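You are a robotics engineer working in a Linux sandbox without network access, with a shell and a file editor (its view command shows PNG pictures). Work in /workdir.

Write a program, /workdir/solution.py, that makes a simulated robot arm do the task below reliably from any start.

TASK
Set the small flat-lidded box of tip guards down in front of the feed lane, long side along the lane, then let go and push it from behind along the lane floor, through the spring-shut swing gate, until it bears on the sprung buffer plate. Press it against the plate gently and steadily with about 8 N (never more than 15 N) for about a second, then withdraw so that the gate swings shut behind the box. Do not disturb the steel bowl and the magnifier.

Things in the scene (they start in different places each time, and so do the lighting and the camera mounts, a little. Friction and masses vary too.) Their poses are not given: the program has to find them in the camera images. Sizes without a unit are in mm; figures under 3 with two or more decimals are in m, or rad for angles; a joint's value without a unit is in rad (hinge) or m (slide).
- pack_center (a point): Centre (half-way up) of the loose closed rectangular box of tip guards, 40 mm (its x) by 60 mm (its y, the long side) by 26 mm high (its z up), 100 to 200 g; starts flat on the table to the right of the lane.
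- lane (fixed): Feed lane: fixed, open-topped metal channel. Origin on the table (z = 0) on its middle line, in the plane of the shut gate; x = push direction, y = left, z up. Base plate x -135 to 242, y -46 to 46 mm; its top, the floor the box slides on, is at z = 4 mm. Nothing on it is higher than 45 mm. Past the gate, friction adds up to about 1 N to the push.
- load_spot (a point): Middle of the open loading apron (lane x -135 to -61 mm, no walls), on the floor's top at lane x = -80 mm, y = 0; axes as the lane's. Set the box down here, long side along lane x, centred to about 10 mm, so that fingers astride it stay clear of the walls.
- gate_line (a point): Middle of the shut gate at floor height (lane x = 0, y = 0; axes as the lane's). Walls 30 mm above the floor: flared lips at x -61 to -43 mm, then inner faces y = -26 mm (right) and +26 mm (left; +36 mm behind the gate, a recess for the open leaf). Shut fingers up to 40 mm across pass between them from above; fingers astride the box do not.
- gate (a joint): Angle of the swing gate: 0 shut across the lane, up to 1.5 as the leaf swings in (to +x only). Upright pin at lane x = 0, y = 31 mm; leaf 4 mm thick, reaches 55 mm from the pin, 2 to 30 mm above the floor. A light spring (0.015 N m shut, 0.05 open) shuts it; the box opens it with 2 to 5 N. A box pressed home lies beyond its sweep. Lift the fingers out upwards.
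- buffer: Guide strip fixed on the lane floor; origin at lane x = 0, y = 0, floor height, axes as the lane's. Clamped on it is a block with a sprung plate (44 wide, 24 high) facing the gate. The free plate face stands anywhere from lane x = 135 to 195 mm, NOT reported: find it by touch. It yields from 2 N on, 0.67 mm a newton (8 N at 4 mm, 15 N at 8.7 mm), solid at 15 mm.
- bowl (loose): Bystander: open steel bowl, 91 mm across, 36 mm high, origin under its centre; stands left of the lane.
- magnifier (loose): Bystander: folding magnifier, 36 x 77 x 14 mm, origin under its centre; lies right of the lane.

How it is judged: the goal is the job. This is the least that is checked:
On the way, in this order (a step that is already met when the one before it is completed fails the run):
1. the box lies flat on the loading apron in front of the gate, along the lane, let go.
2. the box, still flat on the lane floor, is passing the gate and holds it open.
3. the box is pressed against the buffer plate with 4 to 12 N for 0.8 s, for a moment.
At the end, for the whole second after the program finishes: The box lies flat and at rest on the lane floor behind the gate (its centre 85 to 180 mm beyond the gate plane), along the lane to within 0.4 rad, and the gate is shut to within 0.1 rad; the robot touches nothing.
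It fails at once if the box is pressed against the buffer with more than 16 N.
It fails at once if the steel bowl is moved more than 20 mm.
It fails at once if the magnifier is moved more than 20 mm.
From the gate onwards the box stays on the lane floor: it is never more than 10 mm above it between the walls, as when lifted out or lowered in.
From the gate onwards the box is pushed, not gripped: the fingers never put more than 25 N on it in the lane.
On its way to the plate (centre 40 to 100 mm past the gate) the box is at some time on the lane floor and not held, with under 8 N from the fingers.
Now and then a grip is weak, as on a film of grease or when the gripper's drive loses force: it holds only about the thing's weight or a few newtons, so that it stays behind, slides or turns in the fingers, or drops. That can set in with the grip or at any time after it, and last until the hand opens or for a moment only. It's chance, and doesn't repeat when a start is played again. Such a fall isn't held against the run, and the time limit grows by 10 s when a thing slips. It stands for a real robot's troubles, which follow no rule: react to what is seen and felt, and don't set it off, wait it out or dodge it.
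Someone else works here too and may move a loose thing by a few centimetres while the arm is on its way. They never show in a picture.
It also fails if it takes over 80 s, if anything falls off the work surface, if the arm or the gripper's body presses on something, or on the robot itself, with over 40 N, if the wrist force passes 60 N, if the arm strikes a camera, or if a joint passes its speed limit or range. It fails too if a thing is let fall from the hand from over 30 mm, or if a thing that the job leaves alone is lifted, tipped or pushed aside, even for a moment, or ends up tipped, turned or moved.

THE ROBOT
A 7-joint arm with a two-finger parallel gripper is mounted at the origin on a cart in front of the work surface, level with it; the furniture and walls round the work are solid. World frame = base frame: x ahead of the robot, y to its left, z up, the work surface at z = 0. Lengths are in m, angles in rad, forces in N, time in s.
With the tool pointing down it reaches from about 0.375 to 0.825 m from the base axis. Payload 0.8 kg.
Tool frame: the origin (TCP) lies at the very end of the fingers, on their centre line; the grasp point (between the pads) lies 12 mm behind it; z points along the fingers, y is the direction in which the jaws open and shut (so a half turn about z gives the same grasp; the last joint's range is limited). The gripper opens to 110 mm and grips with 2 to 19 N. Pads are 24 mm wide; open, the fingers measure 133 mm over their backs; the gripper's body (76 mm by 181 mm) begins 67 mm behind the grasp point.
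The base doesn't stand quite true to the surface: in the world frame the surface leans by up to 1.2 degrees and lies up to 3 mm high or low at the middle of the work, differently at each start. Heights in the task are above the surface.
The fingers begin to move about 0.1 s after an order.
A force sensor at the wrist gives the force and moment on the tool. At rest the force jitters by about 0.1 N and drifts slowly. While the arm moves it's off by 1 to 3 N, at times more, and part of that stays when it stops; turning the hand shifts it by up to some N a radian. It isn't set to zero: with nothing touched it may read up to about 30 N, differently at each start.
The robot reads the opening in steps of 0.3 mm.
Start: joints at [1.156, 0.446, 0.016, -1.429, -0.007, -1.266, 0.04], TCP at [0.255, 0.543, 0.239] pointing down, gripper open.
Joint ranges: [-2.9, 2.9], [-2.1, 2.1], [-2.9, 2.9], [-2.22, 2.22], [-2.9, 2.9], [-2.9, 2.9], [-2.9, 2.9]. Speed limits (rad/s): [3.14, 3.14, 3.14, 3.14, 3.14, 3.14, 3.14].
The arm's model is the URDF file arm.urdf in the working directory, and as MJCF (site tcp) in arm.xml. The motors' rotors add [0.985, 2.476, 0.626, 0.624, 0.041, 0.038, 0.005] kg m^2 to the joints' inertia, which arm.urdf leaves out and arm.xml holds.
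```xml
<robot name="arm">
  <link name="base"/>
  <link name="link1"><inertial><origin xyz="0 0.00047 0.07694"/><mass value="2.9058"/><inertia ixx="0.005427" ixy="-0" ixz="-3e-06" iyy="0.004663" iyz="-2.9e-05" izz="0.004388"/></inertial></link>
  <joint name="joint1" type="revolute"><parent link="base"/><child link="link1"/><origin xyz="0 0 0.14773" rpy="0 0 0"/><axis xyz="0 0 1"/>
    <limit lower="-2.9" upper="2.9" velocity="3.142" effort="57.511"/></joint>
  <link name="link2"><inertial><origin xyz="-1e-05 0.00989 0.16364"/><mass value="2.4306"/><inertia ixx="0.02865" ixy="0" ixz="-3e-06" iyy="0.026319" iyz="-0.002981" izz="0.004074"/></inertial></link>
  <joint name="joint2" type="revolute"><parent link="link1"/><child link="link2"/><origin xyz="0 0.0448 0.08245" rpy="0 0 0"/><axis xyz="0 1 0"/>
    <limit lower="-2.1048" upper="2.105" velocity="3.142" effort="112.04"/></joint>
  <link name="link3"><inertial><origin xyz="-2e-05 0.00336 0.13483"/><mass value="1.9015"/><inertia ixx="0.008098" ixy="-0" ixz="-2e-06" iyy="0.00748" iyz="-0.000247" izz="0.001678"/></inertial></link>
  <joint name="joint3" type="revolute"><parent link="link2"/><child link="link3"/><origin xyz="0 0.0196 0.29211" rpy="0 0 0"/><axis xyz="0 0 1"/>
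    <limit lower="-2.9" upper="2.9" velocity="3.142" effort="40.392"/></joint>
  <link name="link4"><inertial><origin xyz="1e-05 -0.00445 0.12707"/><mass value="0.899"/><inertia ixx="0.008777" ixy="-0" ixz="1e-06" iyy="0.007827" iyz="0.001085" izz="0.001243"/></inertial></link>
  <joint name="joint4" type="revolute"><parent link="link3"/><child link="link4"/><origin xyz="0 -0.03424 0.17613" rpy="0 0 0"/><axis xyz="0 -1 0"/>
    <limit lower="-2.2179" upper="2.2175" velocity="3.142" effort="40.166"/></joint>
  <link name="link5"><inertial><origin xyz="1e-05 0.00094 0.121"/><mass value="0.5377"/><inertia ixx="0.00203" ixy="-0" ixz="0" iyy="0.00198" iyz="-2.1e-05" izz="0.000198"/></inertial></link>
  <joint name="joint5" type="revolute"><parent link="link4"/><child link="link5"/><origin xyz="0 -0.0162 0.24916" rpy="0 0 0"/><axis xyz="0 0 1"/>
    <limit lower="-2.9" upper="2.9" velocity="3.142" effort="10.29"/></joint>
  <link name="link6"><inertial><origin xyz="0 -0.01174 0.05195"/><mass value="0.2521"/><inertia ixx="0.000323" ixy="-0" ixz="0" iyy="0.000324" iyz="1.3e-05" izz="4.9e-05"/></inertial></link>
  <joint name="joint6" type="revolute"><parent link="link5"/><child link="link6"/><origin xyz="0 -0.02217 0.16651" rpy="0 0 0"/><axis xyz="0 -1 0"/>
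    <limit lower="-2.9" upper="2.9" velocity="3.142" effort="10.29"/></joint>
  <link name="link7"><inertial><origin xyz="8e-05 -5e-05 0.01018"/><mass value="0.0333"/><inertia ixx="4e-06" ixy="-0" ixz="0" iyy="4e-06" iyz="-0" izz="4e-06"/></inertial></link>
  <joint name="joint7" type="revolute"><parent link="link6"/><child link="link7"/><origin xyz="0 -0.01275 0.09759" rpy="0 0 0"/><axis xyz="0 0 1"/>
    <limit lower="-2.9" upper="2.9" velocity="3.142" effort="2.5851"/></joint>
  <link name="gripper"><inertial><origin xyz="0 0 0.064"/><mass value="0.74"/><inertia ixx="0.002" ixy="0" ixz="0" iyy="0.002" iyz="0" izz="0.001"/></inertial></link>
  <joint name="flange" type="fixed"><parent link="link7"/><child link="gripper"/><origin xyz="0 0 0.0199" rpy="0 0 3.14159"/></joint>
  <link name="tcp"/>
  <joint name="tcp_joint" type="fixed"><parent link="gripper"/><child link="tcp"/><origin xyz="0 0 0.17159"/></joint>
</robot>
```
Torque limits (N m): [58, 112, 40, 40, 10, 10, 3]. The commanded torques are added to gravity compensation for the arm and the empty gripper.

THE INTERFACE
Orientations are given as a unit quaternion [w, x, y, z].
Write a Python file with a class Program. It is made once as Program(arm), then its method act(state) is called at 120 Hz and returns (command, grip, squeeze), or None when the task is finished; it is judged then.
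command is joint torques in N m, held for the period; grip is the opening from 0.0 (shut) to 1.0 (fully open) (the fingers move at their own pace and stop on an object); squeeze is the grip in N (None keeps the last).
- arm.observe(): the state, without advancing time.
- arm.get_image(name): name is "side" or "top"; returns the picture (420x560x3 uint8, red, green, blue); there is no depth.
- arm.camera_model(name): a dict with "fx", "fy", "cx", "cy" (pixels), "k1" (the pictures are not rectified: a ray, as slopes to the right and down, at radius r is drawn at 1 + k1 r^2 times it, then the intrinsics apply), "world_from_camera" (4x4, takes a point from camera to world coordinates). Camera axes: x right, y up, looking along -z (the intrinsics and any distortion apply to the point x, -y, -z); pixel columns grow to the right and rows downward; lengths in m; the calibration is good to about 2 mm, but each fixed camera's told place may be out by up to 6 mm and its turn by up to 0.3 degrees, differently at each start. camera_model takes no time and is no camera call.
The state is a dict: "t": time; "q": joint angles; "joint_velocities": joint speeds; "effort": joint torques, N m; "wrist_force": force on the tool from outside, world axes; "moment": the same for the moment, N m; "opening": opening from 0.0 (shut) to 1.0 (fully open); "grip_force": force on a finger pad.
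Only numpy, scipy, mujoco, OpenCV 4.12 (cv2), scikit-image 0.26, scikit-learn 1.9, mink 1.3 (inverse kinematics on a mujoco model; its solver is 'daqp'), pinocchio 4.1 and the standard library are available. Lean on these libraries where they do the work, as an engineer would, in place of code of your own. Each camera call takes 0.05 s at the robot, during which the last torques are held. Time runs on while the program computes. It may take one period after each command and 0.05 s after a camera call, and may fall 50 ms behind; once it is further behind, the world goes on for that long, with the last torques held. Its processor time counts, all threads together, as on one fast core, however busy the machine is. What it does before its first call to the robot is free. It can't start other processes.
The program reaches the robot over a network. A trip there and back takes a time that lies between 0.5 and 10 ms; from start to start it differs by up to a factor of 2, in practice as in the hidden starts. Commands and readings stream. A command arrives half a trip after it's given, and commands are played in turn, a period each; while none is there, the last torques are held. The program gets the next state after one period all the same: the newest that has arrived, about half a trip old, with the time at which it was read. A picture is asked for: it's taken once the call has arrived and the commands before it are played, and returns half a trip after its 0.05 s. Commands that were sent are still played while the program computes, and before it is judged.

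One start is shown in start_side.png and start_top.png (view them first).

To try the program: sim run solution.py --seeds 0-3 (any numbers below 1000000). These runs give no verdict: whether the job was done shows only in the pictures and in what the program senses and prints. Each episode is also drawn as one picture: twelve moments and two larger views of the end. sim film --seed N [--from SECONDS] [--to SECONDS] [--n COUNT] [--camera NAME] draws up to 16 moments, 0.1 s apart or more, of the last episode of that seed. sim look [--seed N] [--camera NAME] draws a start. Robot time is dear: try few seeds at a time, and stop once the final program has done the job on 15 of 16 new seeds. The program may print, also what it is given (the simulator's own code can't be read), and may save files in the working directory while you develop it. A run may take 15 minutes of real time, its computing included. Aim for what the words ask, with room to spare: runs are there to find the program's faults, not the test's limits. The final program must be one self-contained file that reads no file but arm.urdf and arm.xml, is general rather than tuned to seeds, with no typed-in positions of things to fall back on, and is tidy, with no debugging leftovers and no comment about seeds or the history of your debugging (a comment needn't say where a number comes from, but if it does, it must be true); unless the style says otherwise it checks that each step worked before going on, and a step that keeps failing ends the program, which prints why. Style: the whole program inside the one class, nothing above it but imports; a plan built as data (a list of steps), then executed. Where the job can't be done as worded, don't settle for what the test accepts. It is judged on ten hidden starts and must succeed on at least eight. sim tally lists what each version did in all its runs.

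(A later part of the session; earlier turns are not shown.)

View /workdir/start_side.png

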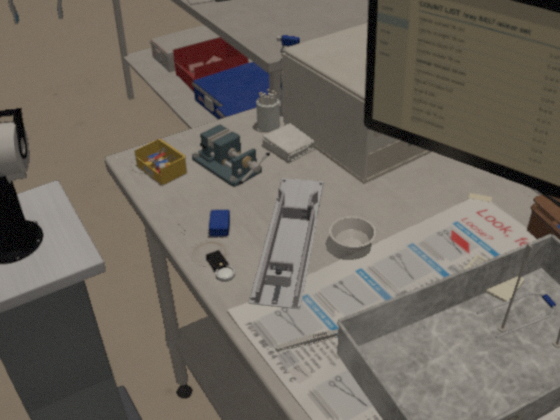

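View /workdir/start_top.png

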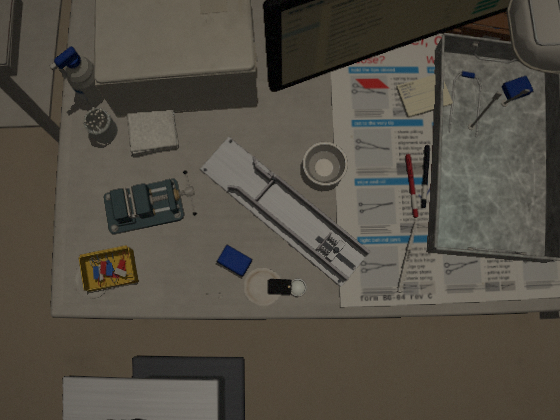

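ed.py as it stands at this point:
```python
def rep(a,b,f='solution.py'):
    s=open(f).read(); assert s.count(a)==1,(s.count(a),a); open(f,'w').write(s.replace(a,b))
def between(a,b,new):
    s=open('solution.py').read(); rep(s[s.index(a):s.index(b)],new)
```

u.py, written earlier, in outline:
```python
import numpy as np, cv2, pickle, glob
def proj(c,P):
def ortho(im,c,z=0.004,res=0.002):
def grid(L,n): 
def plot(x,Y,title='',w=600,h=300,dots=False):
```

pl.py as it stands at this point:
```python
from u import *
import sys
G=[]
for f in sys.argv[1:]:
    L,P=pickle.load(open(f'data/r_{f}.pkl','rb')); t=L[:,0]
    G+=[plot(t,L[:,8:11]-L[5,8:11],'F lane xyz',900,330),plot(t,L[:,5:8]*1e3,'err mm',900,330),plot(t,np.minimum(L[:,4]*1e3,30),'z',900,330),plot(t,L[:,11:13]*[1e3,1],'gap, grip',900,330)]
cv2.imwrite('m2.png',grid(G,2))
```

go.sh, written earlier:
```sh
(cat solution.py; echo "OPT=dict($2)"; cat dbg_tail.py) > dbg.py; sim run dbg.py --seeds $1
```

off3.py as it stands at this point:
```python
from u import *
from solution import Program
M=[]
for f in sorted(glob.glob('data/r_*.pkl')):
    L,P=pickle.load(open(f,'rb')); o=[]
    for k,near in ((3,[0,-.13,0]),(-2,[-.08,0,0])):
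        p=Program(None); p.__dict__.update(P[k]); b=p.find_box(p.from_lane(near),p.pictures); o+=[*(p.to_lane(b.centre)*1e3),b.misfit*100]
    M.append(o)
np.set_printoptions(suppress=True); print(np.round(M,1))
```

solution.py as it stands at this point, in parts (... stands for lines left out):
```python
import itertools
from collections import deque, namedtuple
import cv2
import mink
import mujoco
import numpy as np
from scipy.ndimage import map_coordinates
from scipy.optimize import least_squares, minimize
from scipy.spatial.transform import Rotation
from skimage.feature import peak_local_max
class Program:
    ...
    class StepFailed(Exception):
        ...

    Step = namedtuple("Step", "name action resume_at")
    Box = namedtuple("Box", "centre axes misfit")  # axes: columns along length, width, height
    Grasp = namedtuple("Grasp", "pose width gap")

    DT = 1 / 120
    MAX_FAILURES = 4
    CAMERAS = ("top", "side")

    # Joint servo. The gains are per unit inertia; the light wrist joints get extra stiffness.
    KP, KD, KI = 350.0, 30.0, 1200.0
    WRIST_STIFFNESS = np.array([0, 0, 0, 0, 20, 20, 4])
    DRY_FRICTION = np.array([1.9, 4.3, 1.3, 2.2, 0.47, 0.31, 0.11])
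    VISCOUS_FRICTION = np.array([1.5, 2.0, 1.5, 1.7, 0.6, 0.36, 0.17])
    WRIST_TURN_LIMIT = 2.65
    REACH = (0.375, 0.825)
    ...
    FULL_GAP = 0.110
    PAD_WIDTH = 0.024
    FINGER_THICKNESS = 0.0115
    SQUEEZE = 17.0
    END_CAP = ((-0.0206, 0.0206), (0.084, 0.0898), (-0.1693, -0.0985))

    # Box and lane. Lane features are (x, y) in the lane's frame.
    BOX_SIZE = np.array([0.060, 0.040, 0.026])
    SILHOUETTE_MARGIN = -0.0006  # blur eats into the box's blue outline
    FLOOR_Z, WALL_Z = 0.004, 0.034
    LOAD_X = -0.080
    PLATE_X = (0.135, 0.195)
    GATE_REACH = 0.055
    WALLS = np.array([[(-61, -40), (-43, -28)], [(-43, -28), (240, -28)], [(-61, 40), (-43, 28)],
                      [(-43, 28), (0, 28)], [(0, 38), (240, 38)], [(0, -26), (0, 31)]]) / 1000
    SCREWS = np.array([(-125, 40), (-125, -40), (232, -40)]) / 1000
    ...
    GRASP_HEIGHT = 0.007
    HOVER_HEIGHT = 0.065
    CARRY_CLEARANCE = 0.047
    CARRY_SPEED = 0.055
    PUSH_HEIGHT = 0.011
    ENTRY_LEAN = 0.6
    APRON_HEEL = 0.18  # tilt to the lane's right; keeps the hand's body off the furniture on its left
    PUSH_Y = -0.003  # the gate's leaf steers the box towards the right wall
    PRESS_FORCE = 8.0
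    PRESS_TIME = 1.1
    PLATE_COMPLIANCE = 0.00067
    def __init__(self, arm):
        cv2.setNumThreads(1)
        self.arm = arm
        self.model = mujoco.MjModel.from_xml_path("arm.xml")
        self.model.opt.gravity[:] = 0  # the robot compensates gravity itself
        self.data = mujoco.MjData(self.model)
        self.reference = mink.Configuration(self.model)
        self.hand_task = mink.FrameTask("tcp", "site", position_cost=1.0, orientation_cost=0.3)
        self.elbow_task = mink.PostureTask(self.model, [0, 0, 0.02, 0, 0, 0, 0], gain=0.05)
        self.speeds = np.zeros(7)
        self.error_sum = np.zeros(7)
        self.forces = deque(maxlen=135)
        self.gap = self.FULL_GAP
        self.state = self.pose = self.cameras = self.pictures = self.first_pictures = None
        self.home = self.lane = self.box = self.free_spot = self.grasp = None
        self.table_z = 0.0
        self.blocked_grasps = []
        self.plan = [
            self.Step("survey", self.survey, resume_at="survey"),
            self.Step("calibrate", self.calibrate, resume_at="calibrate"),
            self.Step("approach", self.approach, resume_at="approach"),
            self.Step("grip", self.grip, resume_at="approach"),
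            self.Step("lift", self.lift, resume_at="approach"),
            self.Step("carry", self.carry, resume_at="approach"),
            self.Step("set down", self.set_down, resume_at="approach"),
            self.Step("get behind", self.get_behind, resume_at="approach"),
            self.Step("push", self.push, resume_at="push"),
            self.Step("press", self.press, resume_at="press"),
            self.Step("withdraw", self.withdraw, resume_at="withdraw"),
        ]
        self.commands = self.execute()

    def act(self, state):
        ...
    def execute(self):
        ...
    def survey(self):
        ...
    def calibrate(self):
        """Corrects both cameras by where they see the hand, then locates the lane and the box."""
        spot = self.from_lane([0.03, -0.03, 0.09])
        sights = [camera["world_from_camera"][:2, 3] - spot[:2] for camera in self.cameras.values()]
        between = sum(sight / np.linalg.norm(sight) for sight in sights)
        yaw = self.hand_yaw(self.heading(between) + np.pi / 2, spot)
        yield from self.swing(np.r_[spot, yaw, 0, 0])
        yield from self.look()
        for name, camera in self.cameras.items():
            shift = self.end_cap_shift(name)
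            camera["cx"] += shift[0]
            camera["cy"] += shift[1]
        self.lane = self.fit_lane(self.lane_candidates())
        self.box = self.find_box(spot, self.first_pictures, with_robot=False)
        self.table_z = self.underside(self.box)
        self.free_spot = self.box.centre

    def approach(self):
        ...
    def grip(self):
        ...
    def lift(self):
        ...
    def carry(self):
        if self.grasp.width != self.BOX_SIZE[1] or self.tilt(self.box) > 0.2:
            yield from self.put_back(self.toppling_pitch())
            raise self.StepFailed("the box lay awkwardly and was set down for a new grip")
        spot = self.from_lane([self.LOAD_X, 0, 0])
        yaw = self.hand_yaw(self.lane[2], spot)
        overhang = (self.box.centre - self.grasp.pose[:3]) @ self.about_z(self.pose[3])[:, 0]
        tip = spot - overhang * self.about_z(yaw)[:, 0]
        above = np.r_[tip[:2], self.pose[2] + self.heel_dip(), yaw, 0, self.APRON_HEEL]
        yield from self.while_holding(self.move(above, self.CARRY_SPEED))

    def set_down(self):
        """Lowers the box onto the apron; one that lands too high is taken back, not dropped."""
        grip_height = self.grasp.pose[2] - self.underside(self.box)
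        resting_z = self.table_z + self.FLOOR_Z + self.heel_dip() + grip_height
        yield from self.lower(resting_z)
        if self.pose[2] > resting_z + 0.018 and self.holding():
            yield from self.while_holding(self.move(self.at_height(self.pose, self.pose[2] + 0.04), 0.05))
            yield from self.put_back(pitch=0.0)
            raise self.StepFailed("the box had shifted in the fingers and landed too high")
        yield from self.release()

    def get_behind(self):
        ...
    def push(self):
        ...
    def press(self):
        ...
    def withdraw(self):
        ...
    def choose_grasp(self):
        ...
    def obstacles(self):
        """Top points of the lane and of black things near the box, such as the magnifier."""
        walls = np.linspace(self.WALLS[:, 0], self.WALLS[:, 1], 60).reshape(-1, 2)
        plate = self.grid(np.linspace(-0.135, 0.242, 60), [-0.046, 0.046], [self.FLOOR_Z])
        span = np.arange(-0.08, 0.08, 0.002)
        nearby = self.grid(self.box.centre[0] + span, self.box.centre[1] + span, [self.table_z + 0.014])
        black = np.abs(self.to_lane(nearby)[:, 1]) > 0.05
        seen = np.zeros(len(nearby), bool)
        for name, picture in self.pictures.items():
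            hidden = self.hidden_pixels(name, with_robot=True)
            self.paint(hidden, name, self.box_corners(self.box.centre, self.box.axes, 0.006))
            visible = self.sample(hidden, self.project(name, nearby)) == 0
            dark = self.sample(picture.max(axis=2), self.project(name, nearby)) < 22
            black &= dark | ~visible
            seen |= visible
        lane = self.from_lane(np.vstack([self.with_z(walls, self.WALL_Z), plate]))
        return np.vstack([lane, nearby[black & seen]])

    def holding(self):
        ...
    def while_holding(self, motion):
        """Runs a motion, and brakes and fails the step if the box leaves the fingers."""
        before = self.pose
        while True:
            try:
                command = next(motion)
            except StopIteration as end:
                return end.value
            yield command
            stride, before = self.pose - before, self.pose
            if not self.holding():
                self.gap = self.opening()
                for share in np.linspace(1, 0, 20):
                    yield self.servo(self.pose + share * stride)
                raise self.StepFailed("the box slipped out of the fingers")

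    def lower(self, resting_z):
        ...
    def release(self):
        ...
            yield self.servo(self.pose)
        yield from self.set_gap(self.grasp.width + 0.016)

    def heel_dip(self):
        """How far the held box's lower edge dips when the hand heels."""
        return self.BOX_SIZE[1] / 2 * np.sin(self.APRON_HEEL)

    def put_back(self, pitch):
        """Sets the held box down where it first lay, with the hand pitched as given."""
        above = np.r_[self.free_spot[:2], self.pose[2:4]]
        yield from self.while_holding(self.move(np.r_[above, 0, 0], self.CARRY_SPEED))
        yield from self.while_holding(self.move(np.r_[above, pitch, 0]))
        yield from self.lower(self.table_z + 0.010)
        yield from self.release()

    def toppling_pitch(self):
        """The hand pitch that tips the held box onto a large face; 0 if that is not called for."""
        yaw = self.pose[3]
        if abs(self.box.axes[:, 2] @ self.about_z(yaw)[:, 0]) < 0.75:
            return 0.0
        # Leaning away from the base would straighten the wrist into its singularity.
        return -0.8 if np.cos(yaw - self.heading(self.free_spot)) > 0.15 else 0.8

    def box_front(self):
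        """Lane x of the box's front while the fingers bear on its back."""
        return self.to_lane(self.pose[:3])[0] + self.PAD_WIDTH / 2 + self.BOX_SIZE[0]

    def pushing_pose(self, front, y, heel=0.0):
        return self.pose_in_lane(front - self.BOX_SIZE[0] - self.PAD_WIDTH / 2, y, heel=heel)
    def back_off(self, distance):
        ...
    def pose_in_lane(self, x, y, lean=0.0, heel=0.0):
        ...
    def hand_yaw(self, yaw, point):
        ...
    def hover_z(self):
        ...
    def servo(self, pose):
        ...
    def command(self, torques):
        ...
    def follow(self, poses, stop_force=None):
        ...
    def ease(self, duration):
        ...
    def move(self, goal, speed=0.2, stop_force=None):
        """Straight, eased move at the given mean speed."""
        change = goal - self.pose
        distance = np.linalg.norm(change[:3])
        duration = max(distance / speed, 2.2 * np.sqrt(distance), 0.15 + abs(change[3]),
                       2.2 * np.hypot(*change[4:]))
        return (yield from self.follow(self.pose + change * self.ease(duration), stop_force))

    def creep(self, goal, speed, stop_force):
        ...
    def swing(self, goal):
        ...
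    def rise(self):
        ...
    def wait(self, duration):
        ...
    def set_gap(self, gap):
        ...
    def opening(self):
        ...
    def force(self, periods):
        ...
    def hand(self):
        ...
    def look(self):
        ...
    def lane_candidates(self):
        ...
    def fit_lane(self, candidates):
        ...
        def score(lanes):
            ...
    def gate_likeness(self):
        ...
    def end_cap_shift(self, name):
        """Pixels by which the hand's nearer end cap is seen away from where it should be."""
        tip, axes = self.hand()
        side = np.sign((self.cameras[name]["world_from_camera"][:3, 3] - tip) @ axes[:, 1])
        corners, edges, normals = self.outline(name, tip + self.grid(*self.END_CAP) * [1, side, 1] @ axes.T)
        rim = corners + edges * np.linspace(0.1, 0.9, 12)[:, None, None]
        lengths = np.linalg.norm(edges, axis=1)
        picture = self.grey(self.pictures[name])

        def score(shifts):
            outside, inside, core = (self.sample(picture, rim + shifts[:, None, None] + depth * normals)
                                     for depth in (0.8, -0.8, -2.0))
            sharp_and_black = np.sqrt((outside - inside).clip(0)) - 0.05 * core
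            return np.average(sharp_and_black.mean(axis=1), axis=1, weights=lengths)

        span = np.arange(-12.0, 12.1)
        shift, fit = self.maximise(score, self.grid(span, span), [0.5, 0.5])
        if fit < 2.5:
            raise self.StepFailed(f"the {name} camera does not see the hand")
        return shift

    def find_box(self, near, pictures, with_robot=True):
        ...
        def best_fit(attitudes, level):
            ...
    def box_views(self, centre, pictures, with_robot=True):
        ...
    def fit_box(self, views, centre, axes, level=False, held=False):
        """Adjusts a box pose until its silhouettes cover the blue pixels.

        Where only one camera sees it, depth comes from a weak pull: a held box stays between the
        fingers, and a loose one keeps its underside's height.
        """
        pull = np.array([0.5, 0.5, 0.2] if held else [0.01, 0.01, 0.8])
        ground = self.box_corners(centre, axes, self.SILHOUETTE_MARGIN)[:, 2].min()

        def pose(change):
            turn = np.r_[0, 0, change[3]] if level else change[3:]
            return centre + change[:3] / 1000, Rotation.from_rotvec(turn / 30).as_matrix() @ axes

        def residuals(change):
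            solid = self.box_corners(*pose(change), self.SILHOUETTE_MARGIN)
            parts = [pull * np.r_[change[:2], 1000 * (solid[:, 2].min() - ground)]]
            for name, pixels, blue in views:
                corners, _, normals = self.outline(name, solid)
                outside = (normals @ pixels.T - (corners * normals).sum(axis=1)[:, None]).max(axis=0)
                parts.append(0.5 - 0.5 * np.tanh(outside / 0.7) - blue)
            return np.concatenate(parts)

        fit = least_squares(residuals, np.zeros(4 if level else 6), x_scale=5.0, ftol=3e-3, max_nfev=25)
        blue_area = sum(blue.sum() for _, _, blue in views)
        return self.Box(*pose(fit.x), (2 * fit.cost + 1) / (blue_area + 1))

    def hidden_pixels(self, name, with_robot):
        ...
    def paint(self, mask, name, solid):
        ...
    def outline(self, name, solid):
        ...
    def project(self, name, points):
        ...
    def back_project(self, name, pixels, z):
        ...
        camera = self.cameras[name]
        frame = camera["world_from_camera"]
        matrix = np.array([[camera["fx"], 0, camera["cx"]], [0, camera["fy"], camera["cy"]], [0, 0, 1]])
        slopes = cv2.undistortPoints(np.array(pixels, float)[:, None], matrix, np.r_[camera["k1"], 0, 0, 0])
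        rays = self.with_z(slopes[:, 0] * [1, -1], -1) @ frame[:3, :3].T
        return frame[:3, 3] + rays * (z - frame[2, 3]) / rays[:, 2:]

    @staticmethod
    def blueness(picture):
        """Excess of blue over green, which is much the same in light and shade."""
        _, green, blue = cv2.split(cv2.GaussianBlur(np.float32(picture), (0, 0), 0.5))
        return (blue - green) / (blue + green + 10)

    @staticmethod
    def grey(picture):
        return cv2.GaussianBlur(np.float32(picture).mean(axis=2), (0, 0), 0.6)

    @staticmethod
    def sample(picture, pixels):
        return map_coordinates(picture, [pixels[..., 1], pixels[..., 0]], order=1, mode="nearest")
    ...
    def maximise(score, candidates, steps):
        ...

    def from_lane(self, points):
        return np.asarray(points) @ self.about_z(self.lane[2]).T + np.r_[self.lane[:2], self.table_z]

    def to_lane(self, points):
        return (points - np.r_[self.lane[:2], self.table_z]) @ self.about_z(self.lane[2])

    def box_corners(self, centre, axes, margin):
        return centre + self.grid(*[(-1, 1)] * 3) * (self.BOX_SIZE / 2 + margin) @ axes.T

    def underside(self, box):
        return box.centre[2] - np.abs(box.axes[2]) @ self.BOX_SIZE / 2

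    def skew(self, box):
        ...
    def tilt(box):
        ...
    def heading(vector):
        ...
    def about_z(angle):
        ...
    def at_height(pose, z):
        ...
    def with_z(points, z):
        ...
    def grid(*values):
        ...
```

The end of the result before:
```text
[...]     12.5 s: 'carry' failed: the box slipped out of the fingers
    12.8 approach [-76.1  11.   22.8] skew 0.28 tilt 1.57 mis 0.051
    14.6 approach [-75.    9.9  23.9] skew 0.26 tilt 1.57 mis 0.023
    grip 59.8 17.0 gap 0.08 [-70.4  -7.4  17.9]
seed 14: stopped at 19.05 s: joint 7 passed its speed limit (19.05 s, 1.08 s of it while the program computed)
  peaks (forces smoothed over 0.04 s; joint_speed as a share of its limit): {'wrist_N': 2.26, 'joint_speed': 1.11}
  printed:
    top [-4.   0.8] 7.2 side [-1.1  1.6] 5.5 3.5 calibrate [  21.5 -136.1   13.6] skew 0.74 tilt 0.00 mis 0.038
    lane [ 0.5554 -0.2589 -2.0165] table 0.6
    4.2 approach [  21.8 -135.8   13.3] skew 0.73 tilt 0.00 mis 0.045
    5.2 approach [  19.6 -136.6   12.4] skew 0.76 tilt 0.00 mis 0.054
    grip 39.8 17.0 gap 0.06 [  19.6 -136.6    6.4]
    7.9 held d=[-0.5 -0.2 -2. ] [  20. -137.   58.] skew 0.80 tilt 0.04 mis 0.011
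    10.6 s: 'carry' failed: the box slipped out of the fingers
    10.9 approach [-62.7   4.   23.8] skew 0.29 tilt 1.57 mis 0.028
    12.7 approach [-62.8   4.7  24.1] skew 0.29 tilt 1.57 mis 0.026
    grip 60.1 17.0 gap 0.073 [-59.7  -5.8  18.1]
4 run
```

```bash
cd /workdir; python - <<'E'
from ed import *
between("    def put_back","    def box_front",'''    def put_back(self):
        """Sets the held box down where it first lay; one that is on edge is tipped flat."""
        yaw, pitch = self.pose[3], 0.0
        sideways = self.about_z(self.grasp.pose[3])[:, 0]
        rolled = self.box.centre - self.fell_from  # a tumbled box's lid faces the way it rolled
        if abs(self.box.axes[:, 2] @ sideways) > 0.75:
            # Leaning across the arm's plane avoids the wrist's singularity and the elbow's limit.
            yaw, pitch = self.heading(self.free_spot) - 1.2, 0.8
            if rolled @ sideways > 0:
                yaw, pitch = yaw + np.pi, -pitch
        above = np.r_[self.free_spot[:2], self.pose[2], yaw]
        yield from self.while_holding(self.move(np.r_[above, 0, 0], self.CARRY_SPEED))
        yield from self.while_holding(self.move(np.r_[above, pitch, 0]))
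        yield from self.lower(self.table_z + 0.014)
        yield from self.release()
        self.fell_from = self.free_spot - rolled

''')
rep("self.put_back(self.toppling_pitch())","self.put_back()");rep("self.put_back(pitch=0.0)","self.put_back()")
rep("self.free_spot = self.box.centre","self.free_spot = self.fell_from = self.box.centre")
rep("self.free_spot = self.grasp = None","self.free_spot = self.fell_from = self.grasp = None")
rep("                self.gap = self.opening()\n","                self.gap, self.fell_from = self.opening(), self.pose[:3]\n")
rep("picture = self.grey(self.pictures[name])","picture = self.above_black(self.pictures[name])")
rep("self.sample(picture.max(axis=2), self.project(name, nearby)) < 22","self.sample(self.above_black(picture), self.project(name, nearby)) < 14")
rep("    @staticmethod\n    def sample",'''    def above_black(self, picture):
        """Brightness over the picture's own black, which haze can raise."""
        grey = self.grey(picture)
        return grey - np.percentile(grey[::4, ::4], 1)

    @staticmethod
    def sample''')
E
cat > off4.py <<'E'
from u import *
from solution import Program
np.set_printoptions(suppress=True,linewidth=200)
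for spot in ([.39,-.15],[.39,-.23],[.47,-.15],[.47,-.23]):
  for flip in (0,1):
    p=Program(None); p.state=dict(D[0]['st']); p.forces.append(np.zeros(3)); p.reference.update(p.state['q']); p.elbow_task.set_target(p.state['q']); t,a=p.hand(); p.pose=np.r_[t,1.132,0,0]
    y=p.heading(spot)-1.2+np.pi*flip
    list(p.swing(np.r_[spot,.06,y,0,0])); Q=[];V=[]
    for g,s in ((np.r_[spot,.06,y,.8-1.6*flip,0],.2),(np.r_[spot,.01,y,.8-1.6*flip,0],.04),(np.r_[spot,.07,y,.8-1.6*flip,0],.1),(np.r_[spot,.07,y+(1.57 if not flip else -1.57),0,0],.2)):
        for _ in p.move(g,s): Q.append(p.reference.q);V.append(p.speeds)
    print(spot,flip,np.abs(Q).max(0).round(2),np.abs(V).max(0).round(2))
for f in sorted(glob.glob('data/r_*.pkl')):
    L,P=pickle.load(open(f,'rb')); p=Program(None); p.__dict__.update(P[1])
    def mx(score,c,st):
        r=Program.maximise(score,c,st); s=score(c); print(r[0].round(1),round(r[1],1),'rival',s[np.linalg.norm(c-r[0],axis=1)>2.5].max().round(1),end=' | '); return r
    p.maximise=mx; [p.end_cap_shift(n) for n in p.CAMERAS]; print()
E
python off4.py
```

```text
[0.39, -0.15] 0 [0.72 0.75 0.02 2.12 0.6  1.32 1.26] [0.57 0.42 0.   0.56 0.82 0.88 1.01]
[0.39, -0.15] 1 [0.74 0.75 0.02 2.2  0.69 1.32 2.69] [0.78 0.63 0.   0.66 1.73 1.26 3.67]
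[0.39, -0.23] 0 [0.87 0.79 0.02 2.04 0.6  1.36 1.25] [0.53 0.42 0.   0.58 0.83 0.9  1.03]
[0.39, -0.23] 1 [0.88 0.79 0.02 2.11 0.68 1.36 2.64] [0.72 0.61 0.   0.68 1.67 1.28 3.55]
[0.47, -0.15] 0 [0.62 0.84 0.02 1.93 0.61 1.41 1.25] [0.5  0.42 0.   0.61 0.85 0.93 1.06]
[0.47, -0.15] 1 [0.63 0.84 0.02 2.01 0.67 1.4  2.59] [0.65 0.6  0.   0.7  1.6  1.3  3.41]
[0.47, -0.23] 0 [0.75 0.88 0.02 1.85 0.61 1.44 1.25] [0.48 0.42 0.   0.64 0.86 0.95 1.08]
[0.47, -0.23] 1 [0.76 0.88 0.02 1.94 0.66 1.43 2.55] [0.61 0.59 0.   0.73 1.55 1.31 3.31]
[0.4 4.3] 6.7 rival 4.8 | [-0.1 -3.1] 4.1 rival 2.5 | 
[ 2.6 -0.5] 6.8 rival 4.7 | [1.6 1.2] 6.1 rival 4.3 | 
[0.4 3.4] 7.3 rival 5.6 | [-1.6 -2. ] 5.9 rival 4.0 | 
[0.2 0.7] 7.3 rival 5.3 | [-1.5 -1.7] 6.5 rival 4.4 | 
[-0.5 -2.8] 6.7 rival 4.9 | [-0.4 -3.3] 6.4 rival 4.3 | 
[ 1.6 -0. ] 7.1 rival 5.3 | [2.7 2. ] 5.4 rival 3.7 | 
[-0.  -2.7] 7.4 rival 5.2 | [1.8 1.1] 4.7 rival 3.1 | 
[-0.2 -0.5] 7.0 rival 5.2 | [-2.5 -0.7] 4.2 rival 2.6 | 
[-2.5 -2.9] 6.9 rival 4.8 | [-1.3  0.8] 6.5 rival 4.2 | 
[-1.4  3.3] 6.2 rival 4.5 | [-1.4  2.1] 6.5 rival 4.5 | 
[2.8 5.2] 5.0 rival 3.8 | [ 2.8 -3.9] 6.4 rival 4.5 | 
[-0.9 -3.9] 6.9 rival 4.7 | [-3.5  0.4] 5.7 rival 3.9 | 
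[ 3.  -0.8] 7.5 rival 5.4 | [ 3.4 -2.6] 6.7 rival 4.5 | 
[ 0.2 -2.3] 6.3 rival 4.6 | [-1.5  1.5] 6.5 rival 4.8 | 
[0.8 2.8] 5.6 rival 4.4 | [-0.9 -2.8] 5.1 rival 3.6 | 
[ 0.8 -0.3] 5.4 rival 4.1 | [ 1.1 -2.7] 6.5 rival 4.2 | 
[3.3 2.3] 5.6 rival 4.3 | [ 0.9 -0.3] 3.9 rival 2.5 | 
[-0.7  0.3] 6.2 rival 4.2 | [-2.9 -3.1] 4.7 rival 3.0 | 
[-0.6  3.9] 7.3 rival 5.5 | [-0.6  1.5] 5.0 rival 3.6 | 
[-4.   2.8] 7.1 rival 5.9 | [2.4 1.4] 6.2 rival 4.3 |
```

```bash
cd /workdir; python - <<'E'
from ed import *
rep("""        duration = max(distance / speed, 2.2 * np.sqrt(distance), 0.15 + abs(change[3]),
                       2.2 * np.hypot(*change[4:]))""","""        turning = 0.15 + abs(change[3]) + 2.0 * np.hypot(*change[4:])
        duration = max(distance / speed, 2.2 * np.sqrt(distance), turning)""")
rep("self.heading(self.free_spot) - 1.2, 0.8","self.heading(self.free_spot) - 1.1, 0.8")
rep("-1.2+np.pi","-1.1+np.pi",'off4.py')
E
python off4.py | head -8; sh go.sh 12,13,14,15 drop=-.06,dur=.6 | grep -v drawn
```

```text
[0.39, -0.15] 0 [0.7  0.77 0.02 2.12 0.55 1.37 1.16] [0.42 0.4  0.   0.37 0.67 0.75 0.84]
[0.39, -0.15] 1 [0.72 0.77 0.02 2.18 0.65 1.37 2.71] [0.42 0.4  0.   0.37 0.84 0.75 1.84]
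[0.39, -0.23] 0 [0.84 0.81 0.02 2.04 0.55 1.4  1.15] [0.39 0.39 0.   0.38 0.66 0.75 0.78]
[0.39, -0.23] 1 [0.86 0.81 0.02 2.1  0.64 1.4  2.67] [0.39 0.39 0.   0.38 0.81 0.75 1.78]
[0.47, -0.15] 0 [0.6  0.86 0.02 1.93 0.56 1.45 1.15] [0.37 0.38 0.   0.4  0.65 0.75 0.73]
[0.47, -0.15] 1 [0.61 0.86 0.02 2.   0.63 1.45 2.62] [0.37 0.38 0.   0.4  0.78 0.75 1.72]
[0.47, -0.23] 0 [0.73 0.9  0.02 1.85 0.56 1.49 1.15] [0.35 0.37 0.   0.41 0.64 0.76 0.68]
[0.47, -0.23] 1 [0.74 0.9  0.02 1.92 0.62 1.49 2.58] [0.35 0.37 0.   0.41 0.75 0.76 1.67]
seed 12: ran (60.71 s, 1.3 s of it while the program computed)
  peaks (forces smoothed over 0.04 s; joint_speed as a share of its limit): {'wrist_N': 15.2, 'joint_speed': 0.89}
  printed:
    top [-1.8  0.3] 7.4 side [-3.7  0. ] 5.8 3.5 calibrate [  -1.8 -149.5   12.1] skew 0.08 tilt 0.00 mis 0.035
    lane [ 0.5208 -0.2229 -2.2615] table -0.9
    4.2 approach [  -1.4 -150.2   12.5] skew 0.09 tilt 0.00 mis 0.064
    5.7 approach [  -2.2 -150.    12.2] skew 0.10 tilt 0.00 mis 0.051
    grip 40.1 16.8 gap 0.06 [  -2.2 -150.     6.2]
    8.4 held d=[-0.9  0.1 -1.2] [  -1.7 -150.8   58.8] skew 0.11 tilt 0.05 mis 0.018
    11.2 s: 'carry' failed: the box slipped out of the fingers
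    11.5 approach [-64.6   7.   32.3] skew 0.18 tilt 1.21 mis 0.035
    13.9 approach [-79.1   3.7  23.9] skew 0.33 tilt 1.57 mis 0.052
    14.6 approach [-79.    3.8  23.9] skew 0.33 tilt 1.57 mis 0.059
    grip 59.8 17.0 gap 0.08 [-73.1 -13.2  17.9]
    25.0 s: 'carry' failed: the box lay awkwardly and was set down for a new grip
    25.7 approach [  -5.1 -150.4   12.8] skew 0.75 tilt 0.00 mis 0.027
    29.3 approach [  -3.7 -149.3   12.4] skew 0.70 tilt 0.00 mis 0.062
    grip 40.5 16.7 gap 0.06 [  -3.7 -149.3    6.4]
    32.0 held d=[-1.1  0.4 -1.3] [  -3.3 -150.4   58.7] skew 0.74 tilt 0.07 mis 0.034
    set [-80.3   0.3  16.8]
    38.9 get behind [-82.1  -0.4  18. ] skew 0.04 tilt 0.00 mis 0.080
    Pressed with 8.2 N for 1.1 s.
    front at press 169.7
    59.3 withdraw [132.8  -5.8  16.9] skew 0.01 tilt 0.00 mis 0.011
    The box lies 133 mm beyond the shut gate.
    Done.
    data/r_200456.pkl gate 1.00
seed 13: ran (64.31 s, 1.31 s of it while the program computed)
  peaks (forces smoothed over 0.04 s; joint_speed as a share of its limit): {'wrist_N': 9.47, 'joint_speed': 0.58}
  printed:
    top [-1. -2.] 6.2 side [-1.  -0.2] 5.9 3.5 calibrate [  28.4 -138.9   14.4] skew 0.60 tilt 0.00 mis 0.032
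    lane [ 0.5101 -0.2227 -2.1622] table 1.4
    4.3 approach [  28.7 -139.4   14.1] skew 0.61 tilt 0.00 mis 0.029
    7.2 approach [  27.7 -140.    12.5] skew 0.60 tilt 0.00 mis 0.032
    grip 40.1 16.9 gap 0.06 [  27.7 -140.     6.5]
    9.8 held d=[ 0.1 -0.4 -1.2] [  28.  -139.7   58.8] skew 0.54 tilt 0.10 mis 0.015
    12.6 s: 'carry' failed: the box slipped out of the fingers
    12.9 approach [-60.3  11.6  24. ] skew 0.02 tilt 1.57 mis 0.029
    15.3 approach [-62.6  11.1  24. ] skew 0.01 tilt 1.57 mis 0.015
    grip 60.1 17.0 gap 0.08 [-62.6   6.1  18. ]
    17.7 s: 'lift' failed: the box slipped out of the fingers
    18.0 approach [-55.7  11.1  24. ] skew 0.00 tilt 1.57 mis 0.011
    18.5 approach [-56.2  11.   24. ] skew 0.01 tilt 1.57 mis 0.011
    grip 60.1 17.0 gap 0.073 [-56.2   6.   18. ]
    28.1 s: 'carry' failed: the box lay awkwardly and was set down for a new grip
    28.7 approach [  35.7 -131.8   12.7] skew 0.91 tilt 0.00 mis 0.024
    32.2 approach [  36.2 -132.9   12.5] skew 0.94 tilt 0.00 mis 0.030
    grip 39.8 17.0 gap 0.06 [  36.2 -132.9    6.5]
    34.9 held d=[-1.   0.2  0.7] [  36.6 -133.8   60.7] skew 0.98 tilt 0.18 mis 0.041
    set [-80.1   0.3  12.6]
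    42.4 get behind [-76.7  -1.3  16.6] skew 0.00 tilt 0.00 mis 0.057
    Pressed with 8.1 N for 1.1 s.
    front at press 173.4
    62.9 withdraw [136.8  -4.3  17.1] skew 0.00 tilt 0.00 mis 0.012
    The box lies 137 mm beyond the shut gate.
    Done.
    data/r_252866.pkl gate 1.00
seed 14: ran (57.87 s, 1.05 s of it while the program computed)
  peaks (forces smoothed over 0.04 s; joint_speed as a share of its limit): {'wrist_N': 8.99, 'joint_speed': 0.55}
  printed:
    top [-4.   0.8] 7.4 side [-1.1  1.6] 5.8 3.5 calibrate [  21.5 -136.1   13.6] skew 0.74 tilt 0.00 mis 0.038
    lane [ 0.5554 -0.2589 -2.0165] table 0.6
    4.2 approach [  21.7 -135.8   13.2] skew 0.73 tilt 0.00 mis 0.046
    5.1 approach [  19.6 -136.9   12.4] skew 0.78 tilt 0.00 mis 0.049
    grip 40.5 16.7 gap 0.06 [  19.6 -136.9    6.4]
    7.9 held d=[-0.7  0.  -1.9] [  19.9 -137.6   58.1] skew 0.81 tilt 0.03 mis 0.009
    10.6 s: 'carry' failed: the box slipped out of the fingers
    10.9 approach [-65.1   5.9  23.8] skew 0.22 tilt 1.57 mis 0.029
    13.1 approach [-65.    6.6  24.2] skew 0.23 tilt 1.57 mis 0.028
    grip 60.1 17.0 gap 0.08 [-62.6  -4.1  18.2]
    23.3 s: 'carry' failed: the box lay awkwardly and was set down for a new grip
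    24.0 approach [  32.6 -129.3   12.7] skew 1.14 tilt 0.00 mis 0.025
    27.5 approach [  31.3 -130.2   12.3] skew 1.13 tilt 0.00 mis 0.048
    grip 39.8 17.0 gap 0.06 [  31.3 -130.2    6.3]
    30.2 held d=[-1.   0.1 -1.4] [  31.6 -131.1   58.6] skew 1.17 tilt 0.12 mis 0.036
    set [-80.1   0.3  15.5]
    37.2 get behind [-78.4  -0.9  18.3] skew 0.01 tilt 0.00 mis 0.039
    Pressed with 8.2 N for 1.1 s.
    front at press 154.3
    56.5 withdraw [119.2  -5.3  17.2] skew 0.01 tilt 0.00 mis 0.020
    The box lies 119 mm beyond the shut gate.
    Done.
    data/r_201180.pkl gate 1.00
seed 15: ran (59.95 s, 0.84 s of it while the program computed)
  peaks (forces smoothed over 0.04 s; joint_speed as a share of its limit): {'wrist_N': 8.98, 'joint_speed': 0.58}
  printed:
    top [-1.7 -0. ] 5.9 side [-0.9  1.1] 5.9 3.5 calibrate [  14.9 -152.7   13.1] skew 0.32 tilt 0.00 mis 0.041
    lane [ 0.5452 -0.2309 -2.3044] table 0.1
    4.1 approach [  14.3 -152.6   13.3] skew 0.31 tilt 0.00 mis 0.054
    5.5 approach [  14.4 -152.6   12.9] skew 0.29 tilt 0.00 mis 0.047
    grip 40.1 16.8 gap 0.06 [  14.4 -152.6    6.9]
    8.2 held d=[-0.  -0.1 -0.5] [  14.5 -152.5   59.5] skew 0.30 tilt 0.02 mis 0.014
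    11.1 s: 'carry' failed: the box slipped out of the fingers
    11.4 approach [-80.8  11.4  23.3] skew 0.28 tilt 1.57 mis 0.048
    13.5 approach [-79.9  10.9  23.9] skew 0.30 tilt 1.57 mis 0.030
    grip 59.8 17.0 gap 0.073 [-74.6  -6.3  17.9]
    24.6 s: 'carry' failed: the box lay awkwardly and was set down for a new grip
    25.3 approach [  16.8 -147.5   12.7] skew 0.68 tilt 0.00 mis 0.036
    28.8 approach [  19.  -147.3   13.5] skew 0.72 tilt 0.00 mis 0.054
    grip 40.1 16.9 gap 0.06 [  19.  -147.3    7.5]
    31.5 held d=[-0.3  0.3 -1. ] [  18.9 -147.7   59. ] skew 0.70 tilt 0.01 mis 0.049
    set [-80.3   0.2  15.4]
    38.6 get behind [-79.4  -0.7  16.7] skew 0.03 tilt 0.00 mis 0.072
    Pressed with 8.2 N for 1.1 s.
    front at press 164.2
    58.5 withdraw [127.4  -5.7  16.8] skew 0.01 tilt 0.00 mis 0.018
    The box lies 127 mm beyond the shut gate.
    Done.
    data/r_212407.pkl gate 1.00
4 run
```

```bash
cd /workdir; python pl.py 200456; cat > off5.py <<'E'
from u import *
import sys
from solution import Program
W=[]
for f in sys.argv[1:]:
    L,P=pickle.load(open(f'data/r_{f}.pkl','rb')); p=Program(None); p.__dict__.update(P[-2]); b=p.find_box(p.from_lane([-.08,0,0]),p.pictures)
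    for n,px,sh in p.box_views(b.centre,p.pictures):
        u,v=p.project(n,b.centre).astype(int)-26
        a=np.full((420,560,3),(0,60,0),'u1'); a[px[:,1].astype(int),px[:,0].astype(int)]=sh[:,None]*160
        for im in (p.pictures[n],a):
            m=cv2.resize(im[v:v+53,u:u+53],None,fx=6,fy=6,interpolation=0)
            cv2.polylines(m,[((p.outline(n,p.box_corners(b.centre,b.axes,0))[0]-[u,v]+.5)*6).astype('i4')],True,(255,0,0)); W.append(m)
cv2.imwrite('m.png',cv2.convertScaleAbs(grid(W,4)[...,::-1],alpha=1.5))
E
python off5.py 200456 258980 212407
```

View /workdir/m.png

View /workdir/m2.png

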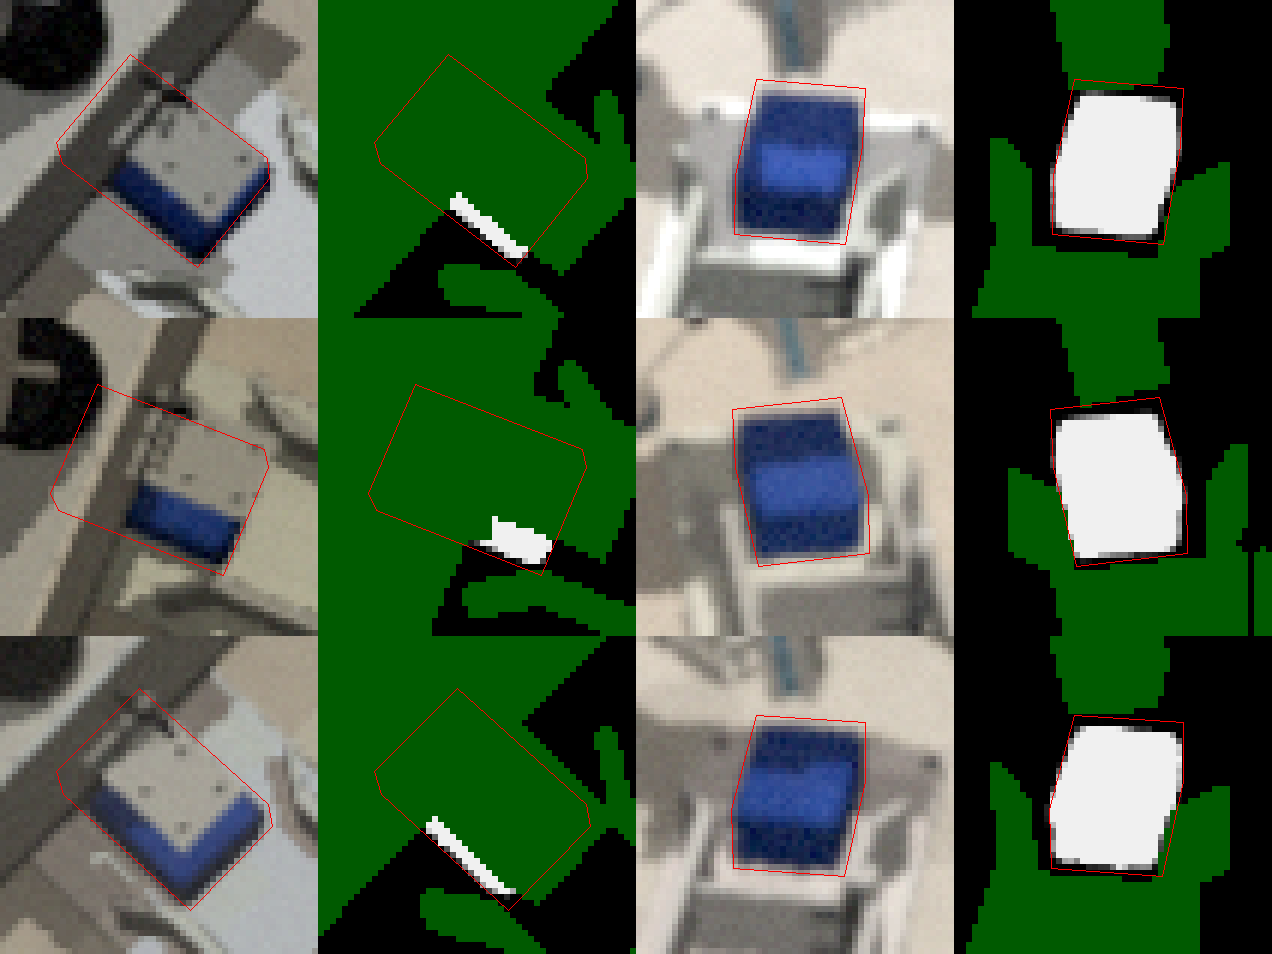

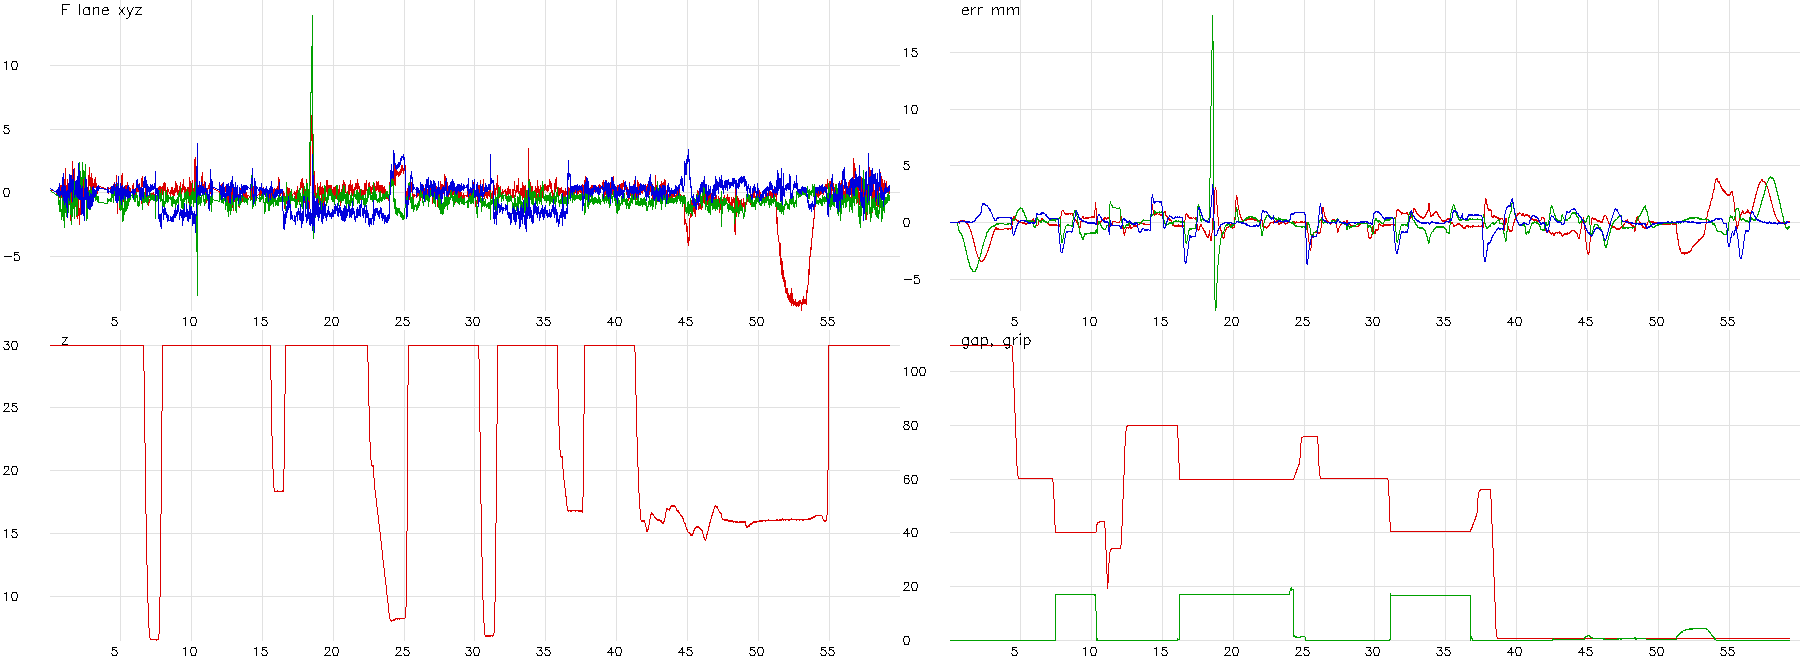

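```bash
cd /workdir; cat > mc.py <<'E'
import numpy as np
rng=np.random.default_rng(0);N=3000
L=rng.uniform([.503,-.28,3.96],[.565,-.22,4.31],(N,3));B=rng.uniform([-33,-155,-.15],[50,-115,1.1],(N,3))
O=[(.559-.097j,5),(.54-.1j,4),(.522-.104j,12)]
t=np.linspace(0,1,40)[:,None];s=B[:,0]+1j*B[:,1]
for name,c in (('straight',(s-80)/2),('bez',0-70j),('bez2',-10-50j)):
    P=(1-t)**2*s+2*t*(1-t)*c-80*t*t; m=1e9
    for o,r in O:
        q=((o-L[:,0]-1j*L[:,1])*np.exp(-1j*L[:,2])*1e3-P)*np.exp(-1j*B[:,2]*(1-t))
        for a,b in ((30,20),(12,30)): m=np.minimum(m,(np.hypot((abs(q.real)-a).clip(0),(abs(q.imag)-b).clip(0))-r).min(0))
    print(name,[(m<k).mean().round(3) for k in (0,5,10)])
E
python mc.py; python - <<'E'
from ed import *
rep("    SILHOUETTE_MARGIN = -0.0006  # blur eats into the box's blue outline\n","")
rep('''    CAMERAS = ("top", "side")\n''','''    CAMERAS = ("top", "side")\n    EDGE_LOSS = {"top": 0.35, "side": 0.8}  # pixels that blur takes off the box's blue outline\n''')
rep("centre, axes, self.SILHOUETTE_MARGIN)","centre, axes)");rep("*pose(change), self.SILHOUETTE_MARGIN)","*pose(change))");rep("axes, margin):","axes, margin=0.0):")
rep("np.tanh(outside / 0.7)","np.tanh((outside + self.EDGE_LOSS[name]) / 0.7)")
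E
python off3.py
```

```text
straight [np.float64(0.038), np.float64(0.084), np.float64(0.152)]
bez [np.float64(0.002), np.float64(0.004), np.float64(0.022)]
bez2 [np.float64(0.002), np.float64(0.005), np.float64(0.019)]
[[  -1.6 -149.8   12.4    2.8  -80.9   -0.3   17.9    5.4]
 [  20.6 -136.3   12.6    2.4  -78.3   -1.    18.1    2.2]
 [ -17.6 -118.7   11.8    2.2  -80.6   -0.2   16.6    2.3]
 [ -22.3 -138.6   12.4    4.9  -79.8    0.1   17.5    2.9]
 [  14.7 -152.3   13.2    4.   -79.    -0.9   16.9    4.9]
 [   8.5 -126.2   12.8    2.5  -79.7    0.4   15.8    2.5]
 [ -24.4 -129.8   12.9    1.9  -79.6    0.5   17.1    3.1]
 [  17.1 -126.1   12.7    1.4  -78.9   -0.3   17.5    1.3]
 [  39.  -142.5   13.1    1.4  -79.6    0.    15.     4.1]
 [  14.1 -149.9   12.7    1.6  -80.1    0.4   18.2    2. ]
 [  -4.8 -121.1   13.3    2.4  -78.9    0.5   17.5    2.9]
 [  45.7 -143.9   12.7    1.5  -79.3    0.8   15.6    2.7]
 [ -12.2 -143.3   13.4    1.9  -80.8    1.3   17.9    2.2]
 [  23.8 -119.6   12.6    2.5  -79.1    0.4   14.9    3.2]
 [  24.8 -118.9   12.6    2.1  -77.1   -1.7   15.7    2.2]
 [  13.2 -115.3   12.6    1.5  -79.3   -0.3   16.     1.4]
 [  17.8 -145.1   12.7    1.7  -77.1   -0.3   16.9    1.8]
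 [ -32.1 -151.    12.8    1.2  -77.6    1.    15.6    2.9]
 [  46.8 -131.9   12.9    2.1  -73.7    1.    15.5    2.3]
 [   9.4 -125.9   12.8    1.2  -75.9   -1.    16.8    5.1]
 [  12.  -154.1   13.7    1.6  -77.4   -0.7   15.5    3.2]
 [  28.3 -139.8   12.9    1.4  -76.    -1.3   16.8    3.1]
 [  18.5 -145.7   12.9    5.5  -79.3    0.5   16.7    3.5]
 [  -7.1 -143.5   12.9    1.8  -76.8   -1.5   15.5    6. ]]
```

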